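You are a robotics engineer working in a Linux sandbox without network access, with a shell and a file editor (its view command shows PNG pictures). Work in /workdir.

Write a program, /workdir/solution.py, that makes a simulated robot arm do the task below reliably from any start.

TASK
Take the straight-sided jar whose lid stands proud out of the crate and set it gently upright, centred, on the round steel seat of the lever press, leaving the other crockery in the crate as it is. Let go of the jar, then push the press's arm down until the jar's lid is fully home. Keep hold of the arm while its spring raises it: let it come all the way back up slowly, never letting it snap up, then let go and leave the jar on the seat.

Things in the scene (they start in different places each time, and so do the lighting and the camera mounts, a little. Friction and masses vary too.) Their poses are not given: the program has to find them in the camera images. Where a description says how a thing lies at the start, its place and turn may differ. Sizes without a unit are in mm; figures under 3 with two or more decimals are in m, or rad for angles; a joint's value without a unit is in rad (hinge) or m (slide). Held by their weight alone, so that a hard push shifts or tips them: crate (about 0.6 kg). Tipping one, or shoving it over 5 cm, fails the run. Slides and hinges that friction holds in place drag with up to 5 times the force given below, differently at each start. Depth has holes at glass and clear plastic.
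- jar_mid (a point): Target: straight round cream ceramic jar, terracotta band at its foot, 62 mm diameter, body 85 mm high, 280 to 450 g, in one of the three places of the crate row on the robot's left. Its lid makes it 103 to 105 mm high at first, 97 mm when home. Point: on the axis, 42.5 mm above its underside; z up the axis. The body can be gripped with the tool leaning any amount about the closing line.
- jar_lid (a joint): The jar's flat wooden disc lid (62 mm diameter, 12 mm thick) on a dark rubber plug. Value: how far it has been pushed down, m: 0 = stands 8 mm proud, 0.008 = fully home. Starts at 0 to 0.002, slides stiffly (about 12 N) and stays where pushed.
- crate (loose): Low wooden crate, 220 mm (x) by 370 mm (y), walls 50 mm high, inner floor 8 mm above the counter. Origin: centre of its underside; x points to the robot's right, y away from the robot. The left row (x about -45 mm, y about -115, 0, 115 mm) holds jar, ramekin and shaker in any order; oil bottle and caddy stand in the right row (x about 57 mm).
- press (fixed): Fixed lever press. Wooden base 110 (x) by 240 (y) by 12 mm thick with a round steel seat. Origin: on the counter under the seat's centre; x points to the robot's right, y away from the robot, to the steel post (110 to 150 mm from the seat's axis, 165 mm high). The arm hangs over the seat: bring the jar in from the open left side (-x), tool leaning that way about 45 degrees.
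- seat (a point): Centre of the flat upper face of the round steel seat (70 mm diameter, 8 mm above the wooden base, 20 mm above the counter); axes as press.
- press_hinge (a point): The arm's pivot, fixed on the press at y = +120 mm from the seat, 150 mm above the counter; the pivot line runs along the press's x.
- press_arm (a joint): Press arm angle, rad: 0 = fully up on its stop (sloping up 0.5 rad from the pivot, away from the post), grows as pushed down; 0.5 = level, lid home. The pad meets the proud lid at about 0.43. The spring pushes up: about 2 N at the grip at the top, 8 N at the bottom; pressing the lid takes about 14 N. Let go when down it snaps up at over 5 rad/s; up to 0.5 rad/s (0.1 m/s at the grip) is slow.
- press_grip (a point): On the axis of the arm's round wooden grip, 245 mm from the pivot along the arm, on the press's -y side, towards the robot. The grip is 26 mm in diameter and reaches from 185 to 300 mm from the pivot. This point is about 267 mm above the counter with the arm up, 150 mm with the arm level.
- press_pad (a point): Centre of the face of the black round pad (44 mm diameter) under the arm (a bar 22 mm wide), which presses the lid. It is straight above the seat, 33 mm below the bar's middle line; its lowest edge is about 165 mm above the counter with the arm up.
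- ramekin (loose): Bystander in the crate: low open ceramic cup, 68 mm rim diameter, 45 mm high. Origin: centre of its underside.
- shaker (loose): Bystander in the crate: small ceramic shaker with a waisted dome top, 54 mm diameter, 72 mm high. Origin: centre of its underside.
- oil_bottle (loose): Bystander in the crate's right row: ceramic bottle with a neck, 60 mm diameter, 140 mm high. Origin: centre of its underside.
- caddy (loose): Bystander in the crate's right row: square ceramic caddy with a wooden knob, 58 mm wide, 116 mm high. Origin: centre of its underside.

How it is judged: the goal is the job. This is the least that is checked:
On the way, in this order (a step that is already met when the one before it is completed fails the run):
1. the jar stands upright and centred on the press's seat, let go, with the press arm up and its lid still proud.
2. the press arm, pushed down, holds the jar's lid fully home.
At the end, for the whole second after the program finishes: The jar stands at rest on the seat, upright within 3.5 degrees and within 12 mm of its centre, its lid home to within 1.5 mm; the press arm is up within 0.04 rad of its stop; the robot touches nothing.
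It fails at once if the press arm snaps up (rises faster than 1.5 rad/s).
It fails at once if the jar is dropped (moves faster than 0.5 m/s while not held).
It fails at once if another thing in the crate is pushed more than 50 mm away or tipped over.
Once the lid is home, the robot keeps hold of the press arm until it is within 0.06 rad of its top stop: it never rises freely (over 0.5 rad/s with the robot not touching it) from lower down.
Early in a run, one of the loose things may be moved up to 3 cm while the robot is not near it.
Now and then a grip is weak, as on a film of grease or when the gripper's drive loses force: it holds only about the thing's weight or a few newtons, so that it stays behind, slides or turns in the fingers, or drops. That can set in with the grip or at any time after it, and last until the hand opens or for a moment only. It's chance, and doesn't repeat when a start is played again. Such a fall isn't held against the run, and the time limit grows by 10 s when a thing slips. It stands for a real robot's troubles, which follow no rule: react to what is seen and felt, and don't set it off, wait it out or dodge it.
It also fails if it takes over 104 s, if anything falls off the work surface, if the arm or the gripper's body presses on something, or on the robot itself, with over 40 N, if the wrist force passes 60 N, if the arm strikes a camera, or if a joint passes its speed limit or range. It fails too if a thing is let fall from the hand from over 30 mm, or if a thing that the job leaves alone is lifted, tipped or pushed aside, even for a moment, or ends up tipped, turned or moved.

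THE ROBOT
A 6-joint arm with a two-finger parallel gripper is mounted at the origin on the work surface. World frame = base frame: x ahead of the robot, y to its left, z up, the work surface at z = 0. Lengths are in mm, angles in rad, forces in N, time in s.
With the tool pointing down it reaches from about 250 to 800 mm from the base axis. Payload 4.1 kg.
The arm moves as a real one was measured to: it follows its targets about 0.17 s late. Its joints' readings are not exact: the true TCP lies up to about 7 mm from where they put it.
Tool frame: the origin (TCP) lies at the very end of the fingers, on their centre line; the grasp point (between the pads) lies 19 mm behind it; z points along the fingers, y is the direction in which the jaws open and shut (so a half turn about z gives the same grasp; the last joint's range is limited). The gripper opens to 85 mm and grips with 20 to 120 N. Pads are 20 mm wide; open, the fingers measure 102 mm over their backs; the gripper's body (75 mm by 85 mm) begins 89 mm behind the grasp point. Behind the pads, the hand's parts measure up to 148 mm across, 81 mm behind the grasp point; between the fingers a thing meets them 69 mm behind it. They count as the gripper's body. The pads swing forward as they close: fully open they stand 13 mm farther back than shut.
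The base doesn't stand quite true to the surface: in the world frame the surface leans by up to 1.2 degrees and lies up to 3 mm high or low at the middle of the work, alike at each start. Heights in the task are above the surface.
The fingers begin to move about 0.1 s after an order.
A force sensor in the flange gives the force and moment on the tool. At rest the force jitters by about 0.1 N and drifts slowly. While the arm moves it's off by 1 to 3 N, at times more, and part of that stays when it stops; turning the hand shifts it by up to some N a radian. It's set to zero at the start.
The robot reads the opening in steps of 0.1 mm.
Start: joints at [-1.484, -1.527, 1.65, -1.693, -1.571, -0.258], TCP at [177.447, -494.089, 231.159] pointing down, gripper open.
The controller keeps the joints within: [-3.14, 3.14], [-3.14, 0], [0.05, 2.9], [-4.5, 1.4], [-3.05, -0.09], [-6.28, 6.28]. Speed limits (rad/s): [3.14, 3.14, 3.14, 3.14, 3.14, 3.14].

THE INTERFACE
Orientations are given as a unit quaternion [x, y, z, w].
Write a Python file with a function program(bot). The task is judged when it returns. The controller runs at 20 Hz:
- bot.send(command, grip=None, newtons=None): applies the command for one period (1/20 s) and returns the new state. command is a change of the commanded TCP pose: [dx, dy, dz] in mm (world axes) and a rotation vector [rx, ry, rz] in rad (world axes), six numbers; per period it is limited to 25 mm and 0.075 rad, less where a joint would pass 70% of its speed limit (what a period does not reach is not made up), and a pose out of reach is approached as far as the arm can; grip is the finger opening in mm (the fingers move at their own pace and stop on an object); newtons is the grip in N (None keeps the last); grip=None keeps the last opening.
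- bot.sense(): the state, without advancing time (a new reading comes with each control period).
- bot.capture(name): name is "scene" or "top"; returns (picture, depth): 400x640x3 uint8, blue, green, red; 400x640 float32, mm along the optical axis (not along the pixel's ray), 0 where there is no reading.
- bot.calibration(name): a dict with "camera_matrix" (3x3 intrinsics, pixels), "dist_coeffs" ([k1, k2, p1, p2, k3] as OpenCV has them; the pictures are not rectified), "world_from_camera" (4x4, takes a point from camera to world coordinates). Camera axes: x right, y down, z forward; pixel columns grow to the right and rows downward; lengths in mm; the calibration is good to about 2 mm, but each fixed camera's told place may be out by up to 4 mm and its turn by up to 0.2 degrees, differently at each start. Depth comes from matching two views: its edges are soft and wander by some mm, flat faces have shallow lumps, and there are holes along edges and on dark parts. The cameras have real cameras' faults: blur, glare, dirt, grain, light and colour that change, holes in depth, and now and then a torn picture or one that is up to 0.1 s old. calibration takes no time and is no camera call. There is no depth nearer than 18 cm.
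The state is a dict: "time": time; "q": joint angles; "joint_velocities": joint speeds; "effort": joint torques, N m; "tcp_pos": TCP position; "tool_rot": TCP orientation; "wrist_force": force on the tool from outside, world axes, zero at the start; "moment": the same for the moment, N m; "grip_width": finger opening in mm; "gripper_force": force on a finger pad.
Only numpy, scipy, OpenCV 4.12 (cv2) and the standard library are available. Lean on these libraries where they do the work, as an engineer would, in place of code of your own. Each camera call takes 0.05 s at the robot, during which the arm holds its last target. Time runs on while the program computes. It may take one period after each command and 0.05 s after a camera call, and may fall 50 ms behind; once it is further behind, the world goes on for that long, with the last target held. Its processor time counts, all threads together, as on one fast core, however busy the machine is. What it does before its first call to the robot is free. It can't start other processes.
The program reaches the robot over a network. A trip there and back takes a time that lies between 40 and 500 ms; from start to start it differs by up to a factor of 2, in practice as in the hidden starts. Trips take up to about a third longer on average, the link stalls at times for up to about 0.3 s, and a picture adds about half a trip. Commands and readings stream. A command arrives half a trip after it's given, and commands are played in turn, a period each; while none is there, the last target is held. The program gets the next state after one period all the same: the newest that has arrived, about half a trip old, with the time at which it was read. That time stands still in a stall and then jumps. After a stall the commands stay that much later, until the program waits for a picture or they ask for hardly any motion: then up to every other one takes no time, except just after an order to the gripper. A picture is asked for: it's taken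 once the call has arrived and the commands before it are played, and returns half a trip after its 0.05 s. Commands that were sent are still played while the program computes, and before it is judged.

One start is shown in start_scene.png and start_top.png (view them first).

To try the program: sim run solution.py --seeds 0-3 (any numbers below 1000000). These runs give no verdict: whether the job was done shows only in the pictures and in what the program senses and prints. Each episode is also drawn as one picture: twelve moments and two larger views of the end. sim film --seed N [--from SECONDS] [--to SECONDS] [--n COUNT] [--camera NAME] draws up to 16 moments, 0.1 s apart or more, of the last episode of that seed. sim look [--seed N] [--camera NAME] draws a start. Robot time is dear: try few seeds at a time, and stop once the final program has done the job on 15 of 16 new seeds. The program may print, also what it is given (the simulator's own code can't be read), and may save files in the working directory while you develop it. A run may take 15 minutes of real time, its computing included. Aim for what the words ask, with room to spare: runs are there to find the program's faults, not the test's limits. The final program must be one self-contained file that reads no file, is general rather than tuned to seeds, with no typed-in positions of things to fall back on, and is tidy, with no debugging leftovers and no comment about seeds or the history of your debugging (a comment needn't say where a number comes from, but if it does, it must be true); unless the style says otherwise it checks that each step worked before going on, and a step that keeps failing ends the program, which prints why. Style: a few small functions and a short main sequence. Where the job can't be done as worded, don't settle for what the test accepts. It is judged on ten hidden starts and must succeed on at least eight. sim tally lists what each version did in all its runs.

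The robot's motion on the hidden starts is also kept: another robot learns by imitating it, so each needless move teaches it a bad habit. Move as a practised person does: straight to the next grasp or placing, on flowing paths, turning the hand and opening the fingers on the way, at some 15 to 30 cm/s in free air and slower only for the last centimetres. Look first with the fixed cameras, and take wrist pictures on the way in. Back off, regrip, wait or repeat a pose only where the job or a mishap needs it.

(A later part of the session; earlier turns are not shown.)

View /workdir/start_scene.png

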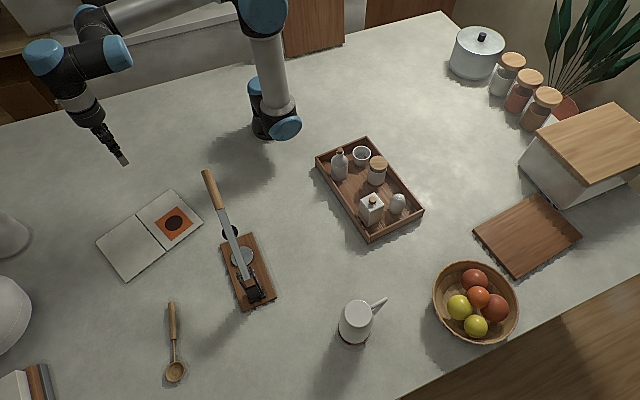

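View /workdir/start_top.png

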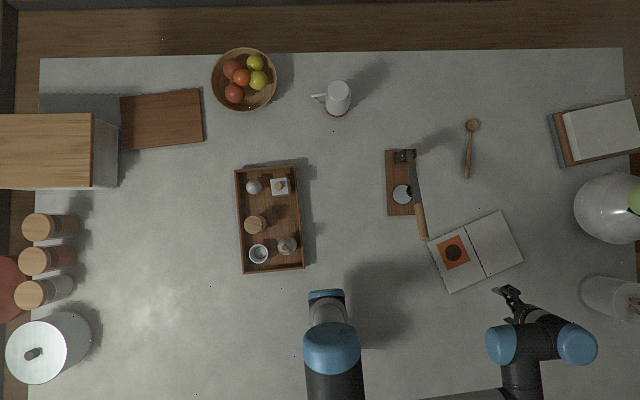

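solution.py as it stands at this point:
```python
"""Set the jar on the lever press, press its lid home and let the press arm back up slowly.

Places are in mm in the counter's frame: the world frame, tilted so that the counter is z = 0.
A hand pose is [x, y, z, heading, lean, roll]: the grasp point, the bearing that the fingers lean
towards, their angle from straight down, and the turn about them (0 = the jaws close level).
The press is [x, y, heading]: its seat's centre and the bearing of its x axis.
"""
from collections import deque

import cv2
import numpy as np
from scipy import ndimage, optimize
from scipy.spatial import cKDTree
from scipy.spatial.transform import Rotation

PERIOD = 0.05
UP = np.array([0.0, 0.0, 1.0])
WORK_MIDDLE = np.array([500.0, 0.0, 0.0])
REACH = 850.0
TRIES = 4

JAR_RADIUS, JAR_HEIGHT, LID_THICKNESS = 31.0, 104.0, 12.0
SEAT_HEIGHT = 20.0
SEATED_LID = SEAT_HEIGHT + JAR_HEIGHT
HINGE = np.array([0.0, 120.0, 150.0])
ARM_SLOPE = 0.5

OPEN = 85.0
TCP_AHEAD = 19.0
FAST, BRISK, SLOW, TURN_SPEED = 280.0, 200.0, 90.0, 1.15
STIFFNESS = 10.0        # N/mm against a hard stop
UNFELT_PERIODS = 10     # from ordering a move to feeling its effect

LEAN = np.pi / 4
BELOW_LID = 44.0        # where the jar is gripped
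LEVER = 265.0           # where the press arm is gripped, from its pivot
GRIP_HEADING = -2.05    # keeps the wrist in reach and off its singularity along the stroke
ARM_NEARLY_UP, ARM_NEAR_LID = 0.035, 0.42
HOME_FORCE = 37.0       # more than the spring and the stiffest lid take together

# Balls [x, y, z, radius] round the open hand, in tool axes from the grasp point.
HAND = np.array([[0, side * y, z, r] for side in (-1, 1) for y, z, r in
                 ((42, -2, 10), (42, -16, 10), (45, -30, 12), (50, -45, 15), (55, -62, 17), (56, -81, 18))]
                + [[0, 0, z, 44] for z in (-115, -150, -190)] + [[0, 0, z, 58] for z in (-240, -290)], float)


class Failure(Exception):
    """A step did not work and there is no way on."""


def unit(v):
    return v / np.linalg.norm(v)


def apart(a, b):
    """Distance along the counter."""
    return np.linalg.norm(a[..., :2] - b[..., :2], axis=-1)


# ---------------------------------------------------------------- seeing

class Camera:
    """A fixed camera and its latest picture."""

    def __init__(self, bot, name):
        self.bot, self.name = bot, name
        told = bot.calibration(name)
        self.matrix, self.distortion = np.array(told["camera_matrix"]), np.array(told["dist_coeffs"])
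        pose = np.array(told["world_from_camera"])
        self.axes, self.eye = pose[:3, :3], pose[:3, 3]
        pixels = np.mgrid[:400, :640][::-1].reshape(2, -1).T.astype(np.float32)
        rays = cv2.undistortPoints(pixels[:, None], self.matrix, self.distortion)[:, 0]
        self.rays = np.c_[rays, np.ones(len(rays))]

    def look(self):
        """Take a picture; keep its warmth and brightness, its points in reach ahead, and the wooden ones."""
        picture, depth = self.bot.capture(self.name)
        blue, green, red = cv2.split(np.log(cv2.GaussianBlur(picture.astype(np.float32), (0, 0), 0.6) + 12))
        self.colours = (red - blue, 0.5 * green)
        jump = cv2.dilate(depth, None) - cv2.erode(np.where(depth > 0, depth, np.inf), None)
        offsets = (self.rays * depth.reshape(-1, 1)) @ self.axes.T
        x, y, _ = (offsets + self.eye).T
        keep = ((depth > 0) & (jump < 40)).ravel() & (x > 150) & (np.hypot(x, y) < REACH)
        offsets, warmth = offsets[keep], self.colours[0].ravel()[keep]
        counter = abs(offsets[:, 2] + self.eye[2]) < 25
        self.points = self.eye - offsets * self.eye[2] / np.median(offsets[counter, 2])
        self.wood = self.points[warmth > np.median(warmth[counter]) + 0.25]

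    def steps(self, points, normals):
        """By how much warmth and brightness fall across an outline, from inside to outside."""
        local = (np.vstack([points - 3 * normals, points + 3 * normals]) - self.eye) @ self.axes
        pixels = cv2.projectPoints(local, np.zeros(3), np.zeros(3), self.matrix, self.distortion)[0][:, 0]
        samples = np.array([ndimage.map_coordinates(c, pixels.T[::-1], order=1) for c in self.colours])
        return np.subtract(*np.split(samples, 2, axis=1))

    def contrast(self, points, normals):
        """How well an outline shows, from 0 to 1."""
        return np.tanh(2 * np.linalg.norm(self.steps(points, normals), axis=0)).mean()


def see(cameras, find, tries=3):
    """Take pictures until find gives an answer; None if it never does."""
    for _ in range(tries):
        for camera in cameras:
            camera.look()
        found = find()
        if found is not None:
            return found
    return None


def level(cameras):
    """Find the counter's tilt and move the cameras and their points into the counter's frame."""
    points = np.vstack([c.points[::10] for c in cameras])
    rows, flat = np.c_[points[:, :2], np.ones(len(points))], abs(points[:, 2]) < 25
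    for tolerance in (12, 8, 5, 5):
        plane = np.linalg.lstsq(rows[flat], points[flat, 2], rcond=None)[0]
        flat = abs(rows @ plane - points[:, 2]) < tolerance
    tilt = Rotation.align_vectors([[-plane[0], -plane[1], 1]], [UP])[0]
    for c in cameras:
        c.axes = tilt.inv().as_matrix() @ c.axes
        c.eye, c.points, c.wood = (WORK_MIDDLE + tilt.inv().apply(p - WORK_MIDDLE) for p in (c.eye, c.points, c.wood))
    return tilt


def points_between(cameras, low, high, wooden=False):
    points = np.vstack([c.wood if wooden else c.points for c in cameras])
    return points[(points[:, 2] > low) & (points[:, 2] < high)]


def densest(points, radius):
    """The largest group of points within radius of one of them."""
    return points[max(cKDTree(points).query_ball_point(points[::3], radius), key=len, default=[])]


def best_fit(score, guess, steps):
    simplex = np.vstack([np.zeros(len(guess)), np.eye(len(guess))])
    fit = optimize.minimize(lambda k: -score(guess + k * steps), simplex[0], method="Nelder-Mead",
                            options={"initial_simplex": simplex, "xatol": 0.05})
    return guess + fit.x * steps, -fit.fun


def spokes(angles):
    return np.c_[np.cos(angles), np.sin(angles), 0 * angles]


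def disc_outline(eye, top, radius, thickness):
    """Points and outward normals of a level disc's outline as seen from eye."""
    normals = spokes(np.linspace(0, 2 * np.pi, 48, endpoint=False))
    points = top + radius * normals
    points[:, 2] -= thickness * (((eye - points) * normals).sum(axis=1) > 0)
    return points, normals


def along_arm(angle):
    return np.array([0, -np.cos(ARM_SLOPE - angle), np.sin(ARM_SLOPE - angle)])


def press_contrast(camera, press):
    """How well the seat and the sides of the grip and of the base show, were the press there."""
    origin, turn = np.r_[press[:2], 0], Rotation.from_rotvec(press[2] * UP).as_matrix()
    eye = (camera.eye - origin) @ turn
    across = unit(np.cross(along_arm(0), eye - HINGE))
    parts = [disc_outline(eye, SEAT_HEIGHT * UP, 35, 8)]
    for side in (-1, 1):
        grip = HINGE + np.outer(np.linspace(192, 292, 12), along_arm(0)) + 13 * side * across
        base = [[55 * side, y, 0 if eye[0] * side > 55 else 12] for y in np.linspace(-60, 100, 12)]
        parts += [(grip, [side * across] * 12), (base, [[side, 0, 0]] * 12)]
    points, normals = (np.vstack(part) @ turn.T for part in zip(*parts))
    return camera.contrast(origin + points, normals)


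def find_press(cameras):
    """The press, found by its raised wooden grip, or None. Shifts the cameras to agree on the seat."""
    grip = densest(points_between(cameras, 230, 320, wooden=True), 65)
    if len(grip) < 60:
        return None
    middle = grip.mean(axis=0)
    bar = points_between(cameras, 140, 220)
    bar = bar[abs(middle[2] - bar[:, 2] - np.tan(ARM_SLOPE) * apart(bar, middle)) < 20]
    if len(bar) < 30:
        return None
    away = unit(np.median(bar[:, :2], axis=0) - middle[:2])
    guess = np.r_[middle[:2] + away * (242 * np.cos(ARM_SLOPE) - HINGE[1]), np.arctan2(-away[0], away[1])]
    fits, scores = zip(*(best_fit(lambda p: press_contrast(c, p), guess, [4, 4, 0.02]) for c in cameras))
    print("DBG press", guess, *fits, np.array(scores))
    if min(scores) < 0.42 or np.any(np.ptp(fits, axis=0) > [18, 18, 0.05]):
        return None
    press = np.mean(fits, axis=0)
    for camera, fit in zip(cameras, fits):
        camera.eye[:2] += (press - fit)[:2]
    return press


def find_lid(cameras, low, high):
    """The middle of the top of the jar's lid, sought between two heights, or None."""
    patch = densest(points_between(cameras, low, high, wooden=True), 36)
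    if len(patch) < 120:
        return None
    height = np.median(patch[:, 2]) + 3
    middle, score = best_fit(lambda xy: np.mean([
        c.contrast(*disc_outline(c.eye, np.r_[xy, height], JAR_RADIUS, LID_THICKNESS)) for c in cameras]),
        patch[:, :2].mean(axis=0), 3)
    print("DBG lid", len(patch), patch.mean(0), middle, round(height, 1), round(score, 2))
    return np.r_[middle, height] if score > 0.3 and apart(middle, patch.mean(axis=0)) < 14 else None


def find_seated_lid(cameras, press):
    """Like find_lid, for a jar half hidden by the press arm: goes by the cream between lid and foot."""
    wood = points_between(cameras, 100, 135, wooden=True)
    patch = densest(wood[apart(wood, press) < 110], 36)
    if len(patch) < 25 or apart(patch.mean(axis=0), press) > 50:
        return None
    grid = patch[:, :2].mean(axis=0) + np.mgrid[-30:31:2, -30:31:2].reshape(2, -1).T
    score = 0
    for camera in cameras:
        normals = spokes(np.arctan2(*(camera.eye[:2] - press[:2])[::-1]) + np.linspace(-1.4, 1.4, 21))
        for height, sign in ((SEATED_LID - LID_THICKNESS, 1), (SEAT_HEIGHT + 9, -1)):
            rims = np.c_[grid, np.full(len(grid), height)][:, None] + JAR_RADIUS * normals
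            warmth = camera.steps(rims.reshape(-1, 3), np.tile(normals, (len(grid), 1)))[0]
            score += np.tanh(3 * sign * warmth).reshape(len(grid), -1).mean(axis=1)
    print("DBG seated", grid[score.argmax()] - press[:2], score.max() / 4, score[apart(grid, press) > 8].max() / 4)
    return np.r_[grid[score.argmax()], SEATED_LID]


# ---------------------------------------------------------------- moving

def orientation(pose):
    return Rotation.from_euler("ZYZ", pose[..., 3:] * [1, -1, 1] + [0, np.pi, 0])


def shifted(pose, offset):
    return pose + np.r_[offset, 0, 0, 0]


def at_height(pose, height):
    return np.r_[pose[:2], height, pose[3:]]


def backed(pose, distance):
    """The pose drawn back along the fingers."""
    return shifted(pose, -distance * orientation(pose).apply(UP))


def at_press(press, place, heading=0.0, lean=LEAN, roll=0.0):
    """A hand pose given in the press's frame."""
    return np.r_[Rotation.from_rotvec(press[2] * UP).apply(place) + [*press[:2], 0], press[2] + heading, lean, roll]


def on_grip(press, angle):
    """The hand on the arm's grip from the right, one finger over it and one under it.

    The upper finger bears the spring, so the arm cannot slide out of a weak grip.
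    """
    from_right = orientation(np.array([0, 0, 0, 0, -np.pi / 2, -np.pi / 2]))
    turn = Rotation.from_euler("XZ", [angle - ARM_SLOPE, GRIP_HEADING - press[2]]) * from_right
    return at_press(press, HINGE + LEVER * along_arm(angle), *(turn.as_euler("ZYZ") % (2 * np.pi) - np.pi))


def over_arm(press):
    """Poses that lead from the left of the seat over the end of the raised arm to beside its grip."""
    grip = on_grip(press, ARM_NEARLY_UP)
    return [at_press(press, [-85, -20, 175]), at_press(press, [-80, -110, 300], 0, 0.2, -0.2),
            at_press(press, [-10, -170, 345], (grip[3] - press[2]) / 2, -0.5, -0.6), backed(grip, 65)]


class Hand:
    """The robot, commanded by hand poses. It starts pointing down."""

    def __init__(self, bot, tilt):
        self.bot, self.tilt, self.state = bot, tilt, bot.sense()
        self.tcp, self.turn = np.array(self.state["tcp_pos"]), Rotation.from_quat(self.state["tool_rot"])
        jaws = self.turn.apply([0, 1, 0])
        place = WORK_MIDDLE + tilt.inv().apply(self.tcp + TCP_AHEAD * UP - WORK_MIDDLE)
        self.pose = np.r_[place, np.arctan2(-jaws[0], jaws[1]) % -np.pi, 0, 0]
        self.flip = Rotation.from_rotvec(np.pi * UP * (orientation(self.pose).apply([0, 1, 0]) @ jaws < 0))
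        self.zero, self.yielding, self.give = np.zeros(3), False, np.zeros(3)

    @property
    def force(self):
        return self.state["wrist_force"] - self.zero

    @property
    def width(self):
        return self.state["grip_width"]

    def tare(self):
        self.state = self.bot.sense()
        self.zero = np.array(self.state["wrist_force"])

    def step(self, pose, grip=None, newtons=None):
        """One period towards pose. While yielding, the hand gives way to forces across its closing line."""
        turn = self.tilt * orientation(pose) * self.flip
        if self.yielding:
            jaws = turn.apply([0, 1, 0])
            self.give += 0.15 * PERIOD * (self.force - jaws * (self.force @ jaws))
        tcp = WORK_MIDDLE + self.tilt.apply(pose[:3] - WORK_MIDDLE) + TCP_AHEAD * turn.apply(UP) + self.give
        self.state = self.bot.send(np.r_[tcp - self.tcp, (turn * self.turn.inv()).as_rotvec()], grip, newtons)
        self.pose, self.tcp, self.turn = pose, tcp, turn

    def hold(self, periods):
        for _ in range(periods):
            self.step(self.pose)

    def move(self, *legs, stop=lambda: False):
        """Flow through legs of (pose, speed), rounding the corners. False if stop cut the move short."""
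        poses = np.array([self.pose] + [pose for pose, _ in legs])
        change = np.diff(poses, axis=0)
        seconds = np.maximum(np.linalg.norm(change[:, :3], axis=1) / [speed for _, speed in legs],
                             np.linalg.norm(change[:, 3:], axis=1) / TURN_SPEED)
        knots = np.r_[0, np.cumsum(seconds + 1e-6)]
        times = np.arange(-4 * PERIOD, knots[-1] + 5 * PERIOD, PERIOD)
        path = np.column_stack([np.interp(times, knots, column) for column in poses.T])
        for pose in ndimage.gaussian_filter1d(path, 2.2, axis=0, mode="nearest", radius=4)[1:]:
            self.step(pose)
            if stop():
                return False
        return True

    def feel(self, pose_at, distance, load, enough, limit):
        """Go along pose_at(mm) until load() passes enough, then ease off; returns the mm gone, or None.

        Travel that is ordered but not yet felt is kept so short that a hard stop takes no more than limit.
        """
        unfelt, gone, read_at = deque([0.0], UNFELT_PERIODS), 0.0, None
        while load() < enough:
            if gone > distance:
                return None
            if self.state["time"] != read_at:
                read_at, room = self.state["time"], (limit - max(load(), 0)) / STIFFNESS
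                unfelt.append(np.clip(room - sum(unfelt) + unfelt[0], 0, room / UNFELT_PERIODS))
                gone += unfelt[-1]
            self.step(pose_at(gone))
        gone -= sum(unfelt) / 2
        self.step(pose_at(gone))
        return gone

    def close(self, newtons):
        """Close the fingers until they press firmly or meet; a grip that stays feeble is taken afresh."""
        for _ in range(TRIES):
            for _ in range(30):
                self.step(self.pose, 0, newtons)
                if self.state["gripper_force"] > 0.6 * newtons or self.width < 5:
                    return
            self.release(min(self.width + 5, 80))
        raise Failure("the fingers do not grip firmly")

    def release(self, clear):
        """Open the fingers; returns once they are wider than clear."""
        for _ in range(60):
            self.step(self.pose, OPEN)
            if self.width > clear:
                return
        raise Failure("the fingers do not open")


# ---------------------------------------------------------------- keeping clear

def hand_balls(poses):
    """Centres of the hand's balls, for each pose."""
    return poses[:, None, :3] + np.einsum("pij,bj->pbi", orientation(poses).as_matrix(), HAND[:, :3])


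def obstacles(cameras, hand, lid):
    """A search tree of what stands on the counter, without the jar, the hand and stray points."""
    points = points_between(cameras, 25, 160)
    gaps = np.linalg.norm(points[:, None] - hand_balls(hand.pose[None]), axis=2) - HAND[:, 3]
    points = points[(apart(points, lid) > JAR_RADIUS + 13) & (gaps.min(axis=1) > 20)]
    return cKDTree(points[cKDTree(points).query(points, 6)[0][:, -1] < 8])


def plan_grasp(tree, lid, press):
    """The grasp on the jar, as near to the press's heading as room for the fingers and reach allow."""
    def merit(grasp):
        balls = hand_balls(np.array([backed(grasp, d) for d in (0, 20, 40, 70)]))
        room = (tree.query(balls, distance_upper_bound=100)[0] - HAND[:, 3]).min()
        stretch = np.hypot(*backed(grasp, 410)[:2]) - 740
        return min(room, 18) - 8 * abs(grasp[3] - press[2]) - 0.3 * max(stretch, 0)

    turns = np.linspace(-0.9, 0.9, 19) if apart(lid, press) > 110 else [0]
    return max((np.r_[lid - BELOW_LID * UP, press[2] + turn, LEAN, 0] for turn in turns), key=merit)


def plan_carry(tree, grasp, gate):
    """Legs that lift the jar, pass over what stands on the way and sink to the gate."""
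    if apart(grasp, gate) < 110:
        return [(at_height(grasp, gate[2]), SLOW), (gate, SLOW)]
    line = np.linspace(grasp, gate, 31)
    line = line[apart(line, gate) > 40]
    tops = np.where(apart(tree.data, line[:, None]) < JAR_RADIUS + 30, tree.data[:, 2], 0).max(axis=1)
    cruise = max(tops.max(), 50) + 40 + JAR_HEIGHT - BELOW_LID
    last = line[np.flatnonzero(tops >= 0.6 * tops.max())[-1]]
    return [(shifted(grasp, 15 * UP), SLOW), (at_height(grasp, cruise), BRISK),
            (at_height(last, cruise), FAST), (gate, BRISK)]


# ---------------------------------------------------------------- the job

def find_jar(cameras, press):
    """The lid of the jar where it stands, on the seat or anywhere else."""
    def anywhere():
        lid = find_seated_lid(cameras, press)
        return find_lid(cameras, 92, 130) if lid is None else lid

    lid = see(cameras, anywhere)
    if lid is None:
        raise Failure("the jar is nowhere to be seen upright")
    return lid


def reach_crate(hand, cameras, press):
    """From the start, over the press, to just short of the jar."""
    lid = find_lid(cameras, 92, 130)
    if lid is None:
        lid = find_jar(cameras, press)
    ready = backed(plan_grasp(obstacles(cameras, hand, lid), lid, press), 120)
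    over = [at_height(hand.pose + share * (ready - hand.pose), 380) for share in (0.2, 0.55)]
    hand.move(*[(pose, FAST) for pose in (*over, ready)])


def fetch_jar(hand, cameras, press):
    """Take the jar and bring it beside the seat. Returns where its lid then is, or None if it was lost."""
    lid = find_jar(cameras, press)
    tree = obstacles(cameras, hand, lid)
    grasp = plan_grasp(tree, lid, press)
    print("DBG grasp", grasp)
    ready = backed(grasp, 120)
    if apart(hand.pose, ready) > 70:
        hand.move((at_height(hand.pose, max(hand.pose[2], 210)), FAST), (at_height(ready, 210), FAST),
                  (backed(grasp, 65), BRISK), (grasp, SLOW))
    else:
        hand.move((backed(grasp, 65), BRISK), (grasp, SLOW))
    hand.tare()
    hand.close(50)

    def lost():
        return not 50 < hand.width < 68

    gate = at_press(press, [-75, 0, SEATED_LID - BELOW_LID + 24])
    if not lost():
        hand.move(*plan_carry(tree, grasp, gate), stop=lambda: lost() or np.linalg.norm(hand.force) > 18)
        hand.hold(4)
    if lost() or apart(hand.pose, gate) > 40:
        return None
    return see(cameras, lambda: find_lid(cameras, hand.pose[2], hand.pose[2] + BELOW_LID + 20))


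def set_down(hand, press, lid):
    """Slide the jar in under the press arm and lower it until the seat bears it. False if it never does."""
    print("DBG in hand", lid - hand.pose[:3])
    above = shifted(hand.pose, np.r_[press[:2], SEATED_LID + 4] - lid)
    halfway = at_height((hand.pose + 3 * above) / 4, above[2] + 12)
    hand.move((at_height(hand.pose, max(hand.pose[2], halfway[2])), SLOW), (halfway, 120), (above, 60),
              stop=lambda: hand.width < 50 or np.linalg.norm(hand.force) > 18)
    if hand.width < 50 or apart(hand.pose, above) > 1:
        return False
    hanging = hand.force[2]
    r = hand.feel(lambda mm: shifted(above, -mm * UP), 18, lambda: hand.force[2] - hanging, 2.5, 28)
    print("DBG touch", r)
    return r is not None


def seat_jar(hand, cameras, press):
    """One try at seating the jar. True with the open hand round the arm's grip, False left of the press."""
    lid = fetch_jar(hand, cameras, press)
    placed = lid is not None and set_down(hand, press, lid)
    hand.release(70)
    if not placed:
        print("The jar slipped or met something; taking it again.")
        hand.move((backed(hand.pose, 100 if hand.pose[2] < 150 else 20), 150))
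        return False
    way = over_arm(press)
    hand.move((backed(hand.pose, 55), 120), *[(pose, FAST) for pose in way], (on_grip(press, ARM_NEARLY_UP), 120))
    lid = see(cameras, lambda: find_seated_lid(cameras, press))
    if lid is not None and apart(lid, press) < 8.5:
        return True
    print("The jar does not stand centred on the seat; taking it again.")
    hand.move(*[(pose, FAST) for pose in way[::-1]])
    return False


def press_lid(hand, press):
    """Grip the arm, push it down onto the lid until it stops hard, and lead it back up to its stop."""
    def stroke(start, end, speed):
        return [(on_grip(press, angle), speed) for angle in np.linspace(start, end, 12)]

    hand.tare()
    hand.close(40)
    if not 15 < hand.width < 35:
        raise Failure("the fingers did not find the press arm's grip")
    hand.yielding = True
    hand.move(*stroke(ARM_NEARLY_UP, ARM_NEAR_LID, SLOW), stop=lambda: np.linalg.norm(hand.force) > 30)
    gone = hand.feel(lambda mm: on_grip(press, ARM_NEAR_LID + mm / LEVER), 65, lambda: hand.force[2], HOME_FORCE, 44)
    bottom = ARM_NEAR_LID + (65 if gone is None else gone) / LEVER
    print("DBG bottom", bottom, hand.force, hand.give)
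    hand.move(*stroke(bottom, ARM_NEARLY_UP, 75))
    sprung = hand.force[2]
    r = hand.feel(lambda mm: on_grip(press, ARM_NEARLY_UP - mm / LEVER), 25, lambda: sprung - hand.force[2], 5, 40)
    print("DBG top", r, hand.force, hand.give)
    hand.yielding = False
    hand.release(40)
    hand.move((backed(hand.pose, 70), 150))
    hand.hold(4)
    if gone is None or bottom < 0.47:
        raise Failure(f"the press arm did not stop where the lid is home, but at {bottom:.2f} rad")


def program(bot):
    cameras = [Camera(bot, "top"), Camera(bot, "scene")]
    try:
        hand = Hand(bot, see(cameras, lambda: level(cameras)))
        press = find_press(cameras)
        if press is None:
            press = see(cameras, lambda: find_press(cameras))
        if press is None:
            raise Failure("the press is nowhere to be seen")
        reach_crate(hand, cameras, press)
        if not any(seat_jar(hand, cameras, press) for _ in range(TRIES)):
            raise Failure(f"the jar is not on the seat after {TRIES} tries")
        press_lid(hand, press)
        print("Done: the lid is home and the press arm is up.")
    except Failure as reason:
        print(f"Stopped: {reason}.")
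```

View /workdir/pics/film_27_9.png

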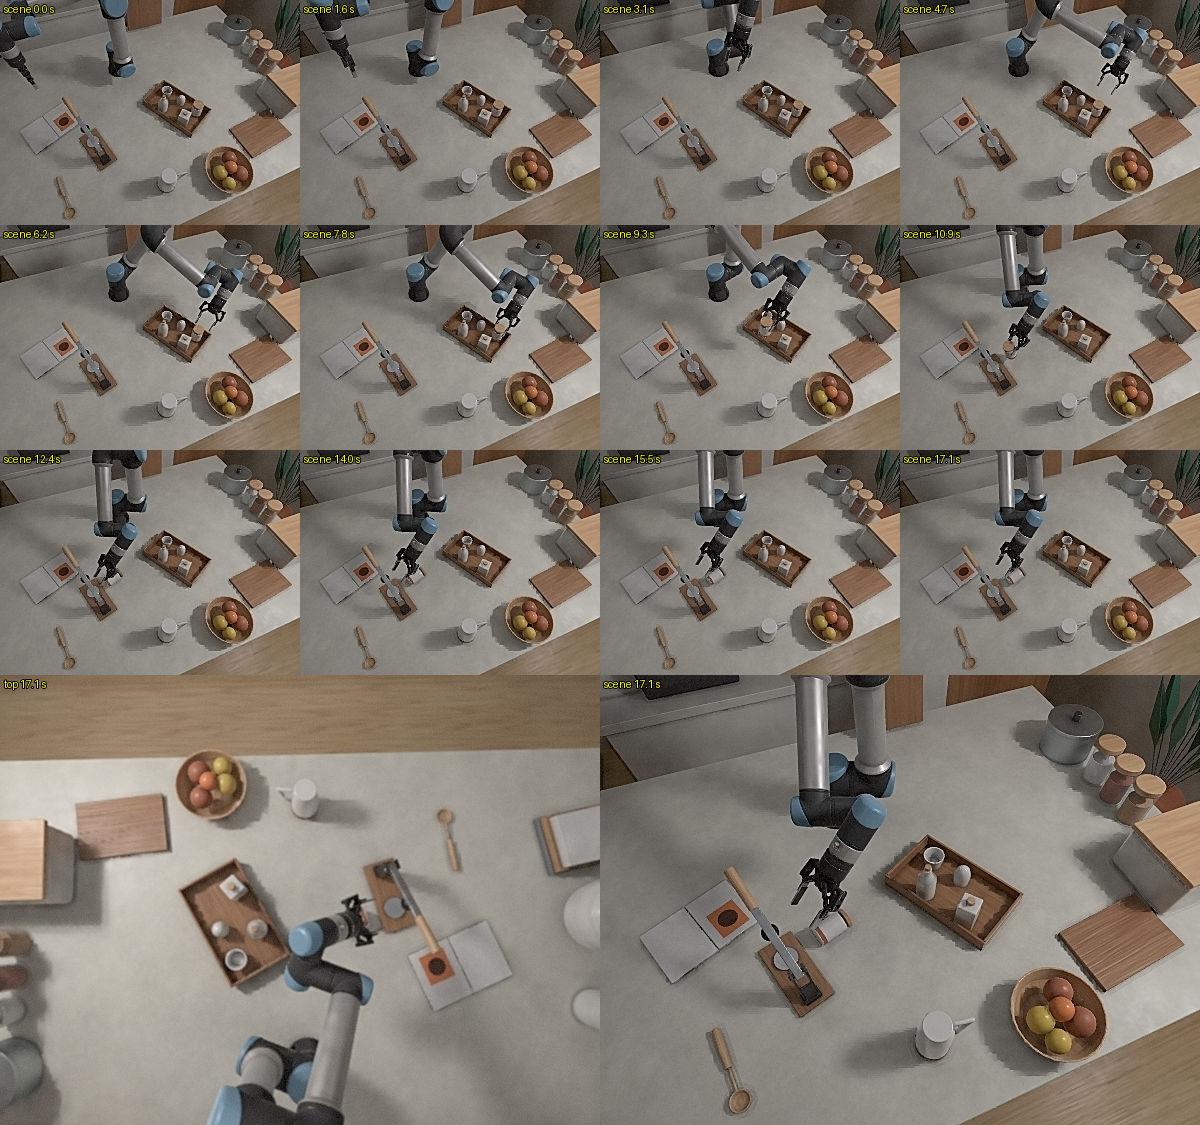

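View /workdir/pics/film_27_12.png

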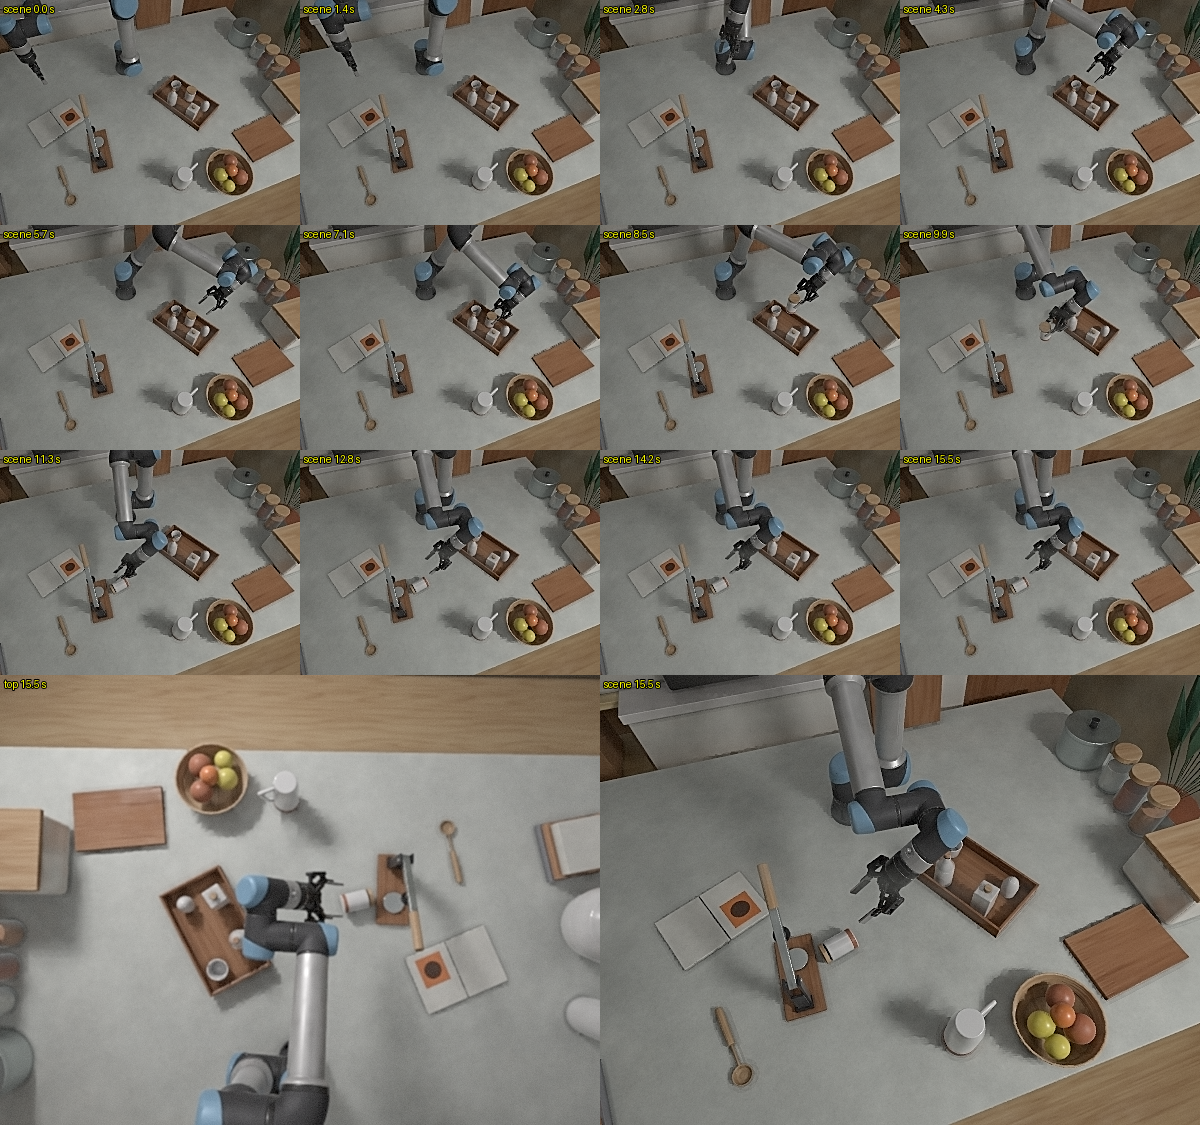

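```bash
cd /workdir; python3 - <<'E'
s=open('solution.py').read()
def rep(a,b):
    global s
    assert s.count(a)==1,a
    s=s.replace(a,b)
rep('''        self.wood = self.points[warmth > np.median(warmth[counter]) + 0.25]
''','''        self.wood = self.points[warmth > np.median(warmth[counter]) + 0.25]
        self.redness = (red + blue - 2 * green).ravel()[keep]
''')
rep("Take a picture; keep its warmth and brightness, its points in reach ahead, and the wooden ones.","Take a picture; keep its warmth and brightness, and its points that lie ahead and in reach.")
rep('''for p in (c.eye, c.points, c.wood))
''','''for p in (c.eye, c.points, c.wood))
        c.at_start = c.points
''')
rep('''def densest(points, radius):
    """The largest group of points within radius of one of them."""
    return points[max(cKDTree(points).query_ball_point(points[::3], radius), key=len, default=[])]
''','''def densest(points, radius):
    """The largest group of points within radius of one of them."""
    return points[max(cKDTree(points[:, :3]).query_ball_point(points[::3, :3], radius), key=len, default=[])]
''')
rep("    if len(patch) < 120:\n","    if len(patch) < 150:\n")
rep('''# ---------------------------------------------------------------- moving
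''','''def find_fallen_jar(cameras):
    """[x, y, z, bearing from lid to foot] of the middle of the jar lying on its side, or None.

    It is what was not there at the start, and its redder end is its foot.
    """
    points = np.vstack([np.c_[c.points, c.redness] for c in cameras])
    points = points[(points[:, 2] > 40) & (points[:, 2] < 80)]
    before = np.vstack([c.at_start for c in cameras])
    jar = densest(points[cKDTree(before[before[:, 2] > 25]).query(points[:, :3])[0] > 10], 65)
    if len(jar) < 200:
        return None
    middle = jar[:, :2].mean(axis=0)
    axis = np.linalg.svd(jar[:, :2] - middle, full_matrices=False)[2][0]
    along = (jar[:, :2] - middle) @ axis
    ends = np.percentile(along, [2, 98])
    footward = axis * np.sign(along ** 3 @ (jar[:, 3] - np.median(jar[:, 3])))
    print("DBG fallen", len(jar), middle, ends, footward, np.corrcoef(along ** 3, jar[:, 3])[0, 1], np.percentile(jar[:, 2], 85))
    if not 80 < np.ptp(ends) < 120:
        return None
    return np.r_[middle + ends.mean() * axis, np.percentile(jar[:, 2], 85) - JAR_RADIUS + 2, np.arctan2(*footward[::-1])]


# ---------------------------------------------------------------- moving
''')
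open('solution.py','w').write(s)
E
cat > t6.py <<'E'
exec(open('clear.py').read().split('for f in')[0])
T=[]
for f in ('logs/15_433798.pkl','logs/20_445290.pkl'):
    d=pickle.load(open(f,'rb'));b=B(d);C=[Camera(b,'top'),Camera(b,'scene')]
    tilt=see(C,lambda:level(C));p=find_press(C)
    for k in (-6,-4,-2):
        b.i=len(d['pics'])+k;j=see(C,lambda:find_fallen_jar(C),1);print(j)
    row=[]
    for k,c in enumerate(C):
        im=cv2.resize(d['pics'][-2+k][2][0],None,fx=6,fy=6,interpolation=cv2.INTER_CUBIC);a=np.array([np.cos(j[3]),np.sin(j[3]),0])
        P=np.array([j[:3]+31*UP-52*a,j[:3]+31*UP+52*a]);u=((cv2.projectPoints((P-c.eye)@c.axes,np.zeros(3),np.zeros(3),c.matrix,c.distortion)[0][:,0]+.5)*6).astype(int)
        cv2.arrowedLine(im,tuple(u[0]),tuple(u[1]),(0,255,0),2);x,y=u.mean(0).astype(int);row.append(im[y-200:y+200,x-250:x+250])
    T.append(np.hstack(row))
cv2.imwrite('o.png',np.vstack(T))
for f in sorted(glob.glob('logs/*'),key=lambda f:int(f[5:].split('_')[0]))[:15]:
    d=pickle.load(open(f,'rb'));b=B(d);C=[Camera(b,'top'),Camera(b,'scene')]
    with contextlib.redirect_stdout(io.StringIO()):
        tilt=see(C,lambda:level(C));p=find_press(C);h=Hand(b,tilt);t=obstacles(C,h,np.zeros(3))
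    pts=t.data[apart(t.data,p)>62];print(f,[round(apart(pts,at_press(p,[x,0,0])).min()-31) for x in (-92,-75)])
E
python3 t6.py
```

View /workdir/o.png

```text
DBG press [ 499.8 -302.4   -1.3] [ 503.7 -304.    -1.3] [ 493.7 -302.3   -1.3] [0.6 0.7]
DBG fallen 438 [ 464.7 -149. ] [-47.1  46.6] [ 0.3 -1. ] -0.5841384198363299 61.31350309951034
[ 464.7 -149.2   32.3   -1.3]
DBG fallen 428 [ 465.9 -149.5] [-44.2  46.2] [ 0.2 -1. ] -0.5231698193162824 61.538241600144914
[ 465.7 -148.5   32.5   -1.3]
DBG fallen 452 [ 465.7 -149.5] [-43.9  46.3] [ 0.3 -0.9] -0.6274102506825672 61.44618242320462
[ 465.3 -148.4   32.4   -1.2]
DBG press [ 524.7 -306.2   -1.6] [ 522.8 -306.    -1.6] [ 523.5 -308.7   -1.6] [0.7 0.6]
DBG fallen 898 [ 532.4 -179.6] [-47.4  49.4] [-0.3  1. ] -0.6130273558530699 59.369050528131254
[ 532.7 -180.5   30.4    1.8]
DBG fallen 918 [ 531.7 -177. ] [-49.5  46.9] [-0.3  1. ] 0.5522648001244874 59.36192026557383
[ 532.1 -178.2   30.4    1.8]
DBG fallen 866 [ 531.1 -176.8] [-45.3  48. ] [-0.3  1. ] -0.5959047777767588 59.66589052403731
[ 531.5 -178.2   30.7    1.9]
logs/0_440645.pkl [105, 96]
logs/1_435411.pkl [91, 80]
logs/2_425720.pkl [25, 41]
logs/3_448679.pkl [98, 87]
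logs/4_426385.pkl [34, 50]
logs/5_434594.pkl [102, 93]
logs/6_462649.pkl [97, 86]
logs/7_433798.pkl [105, 97]
logs/8_422941.pkl [107, 98]
logs/9_456651.pkl [91, 80]
logs/10_461382.pkl [72, 86]
logs/11_432779.pkl [99, 91]
logs/12_445290.pkl [92, 83]
logs/13_459021.pkl [97, 86]
logs/14_456112.pkl [105, 95]
```

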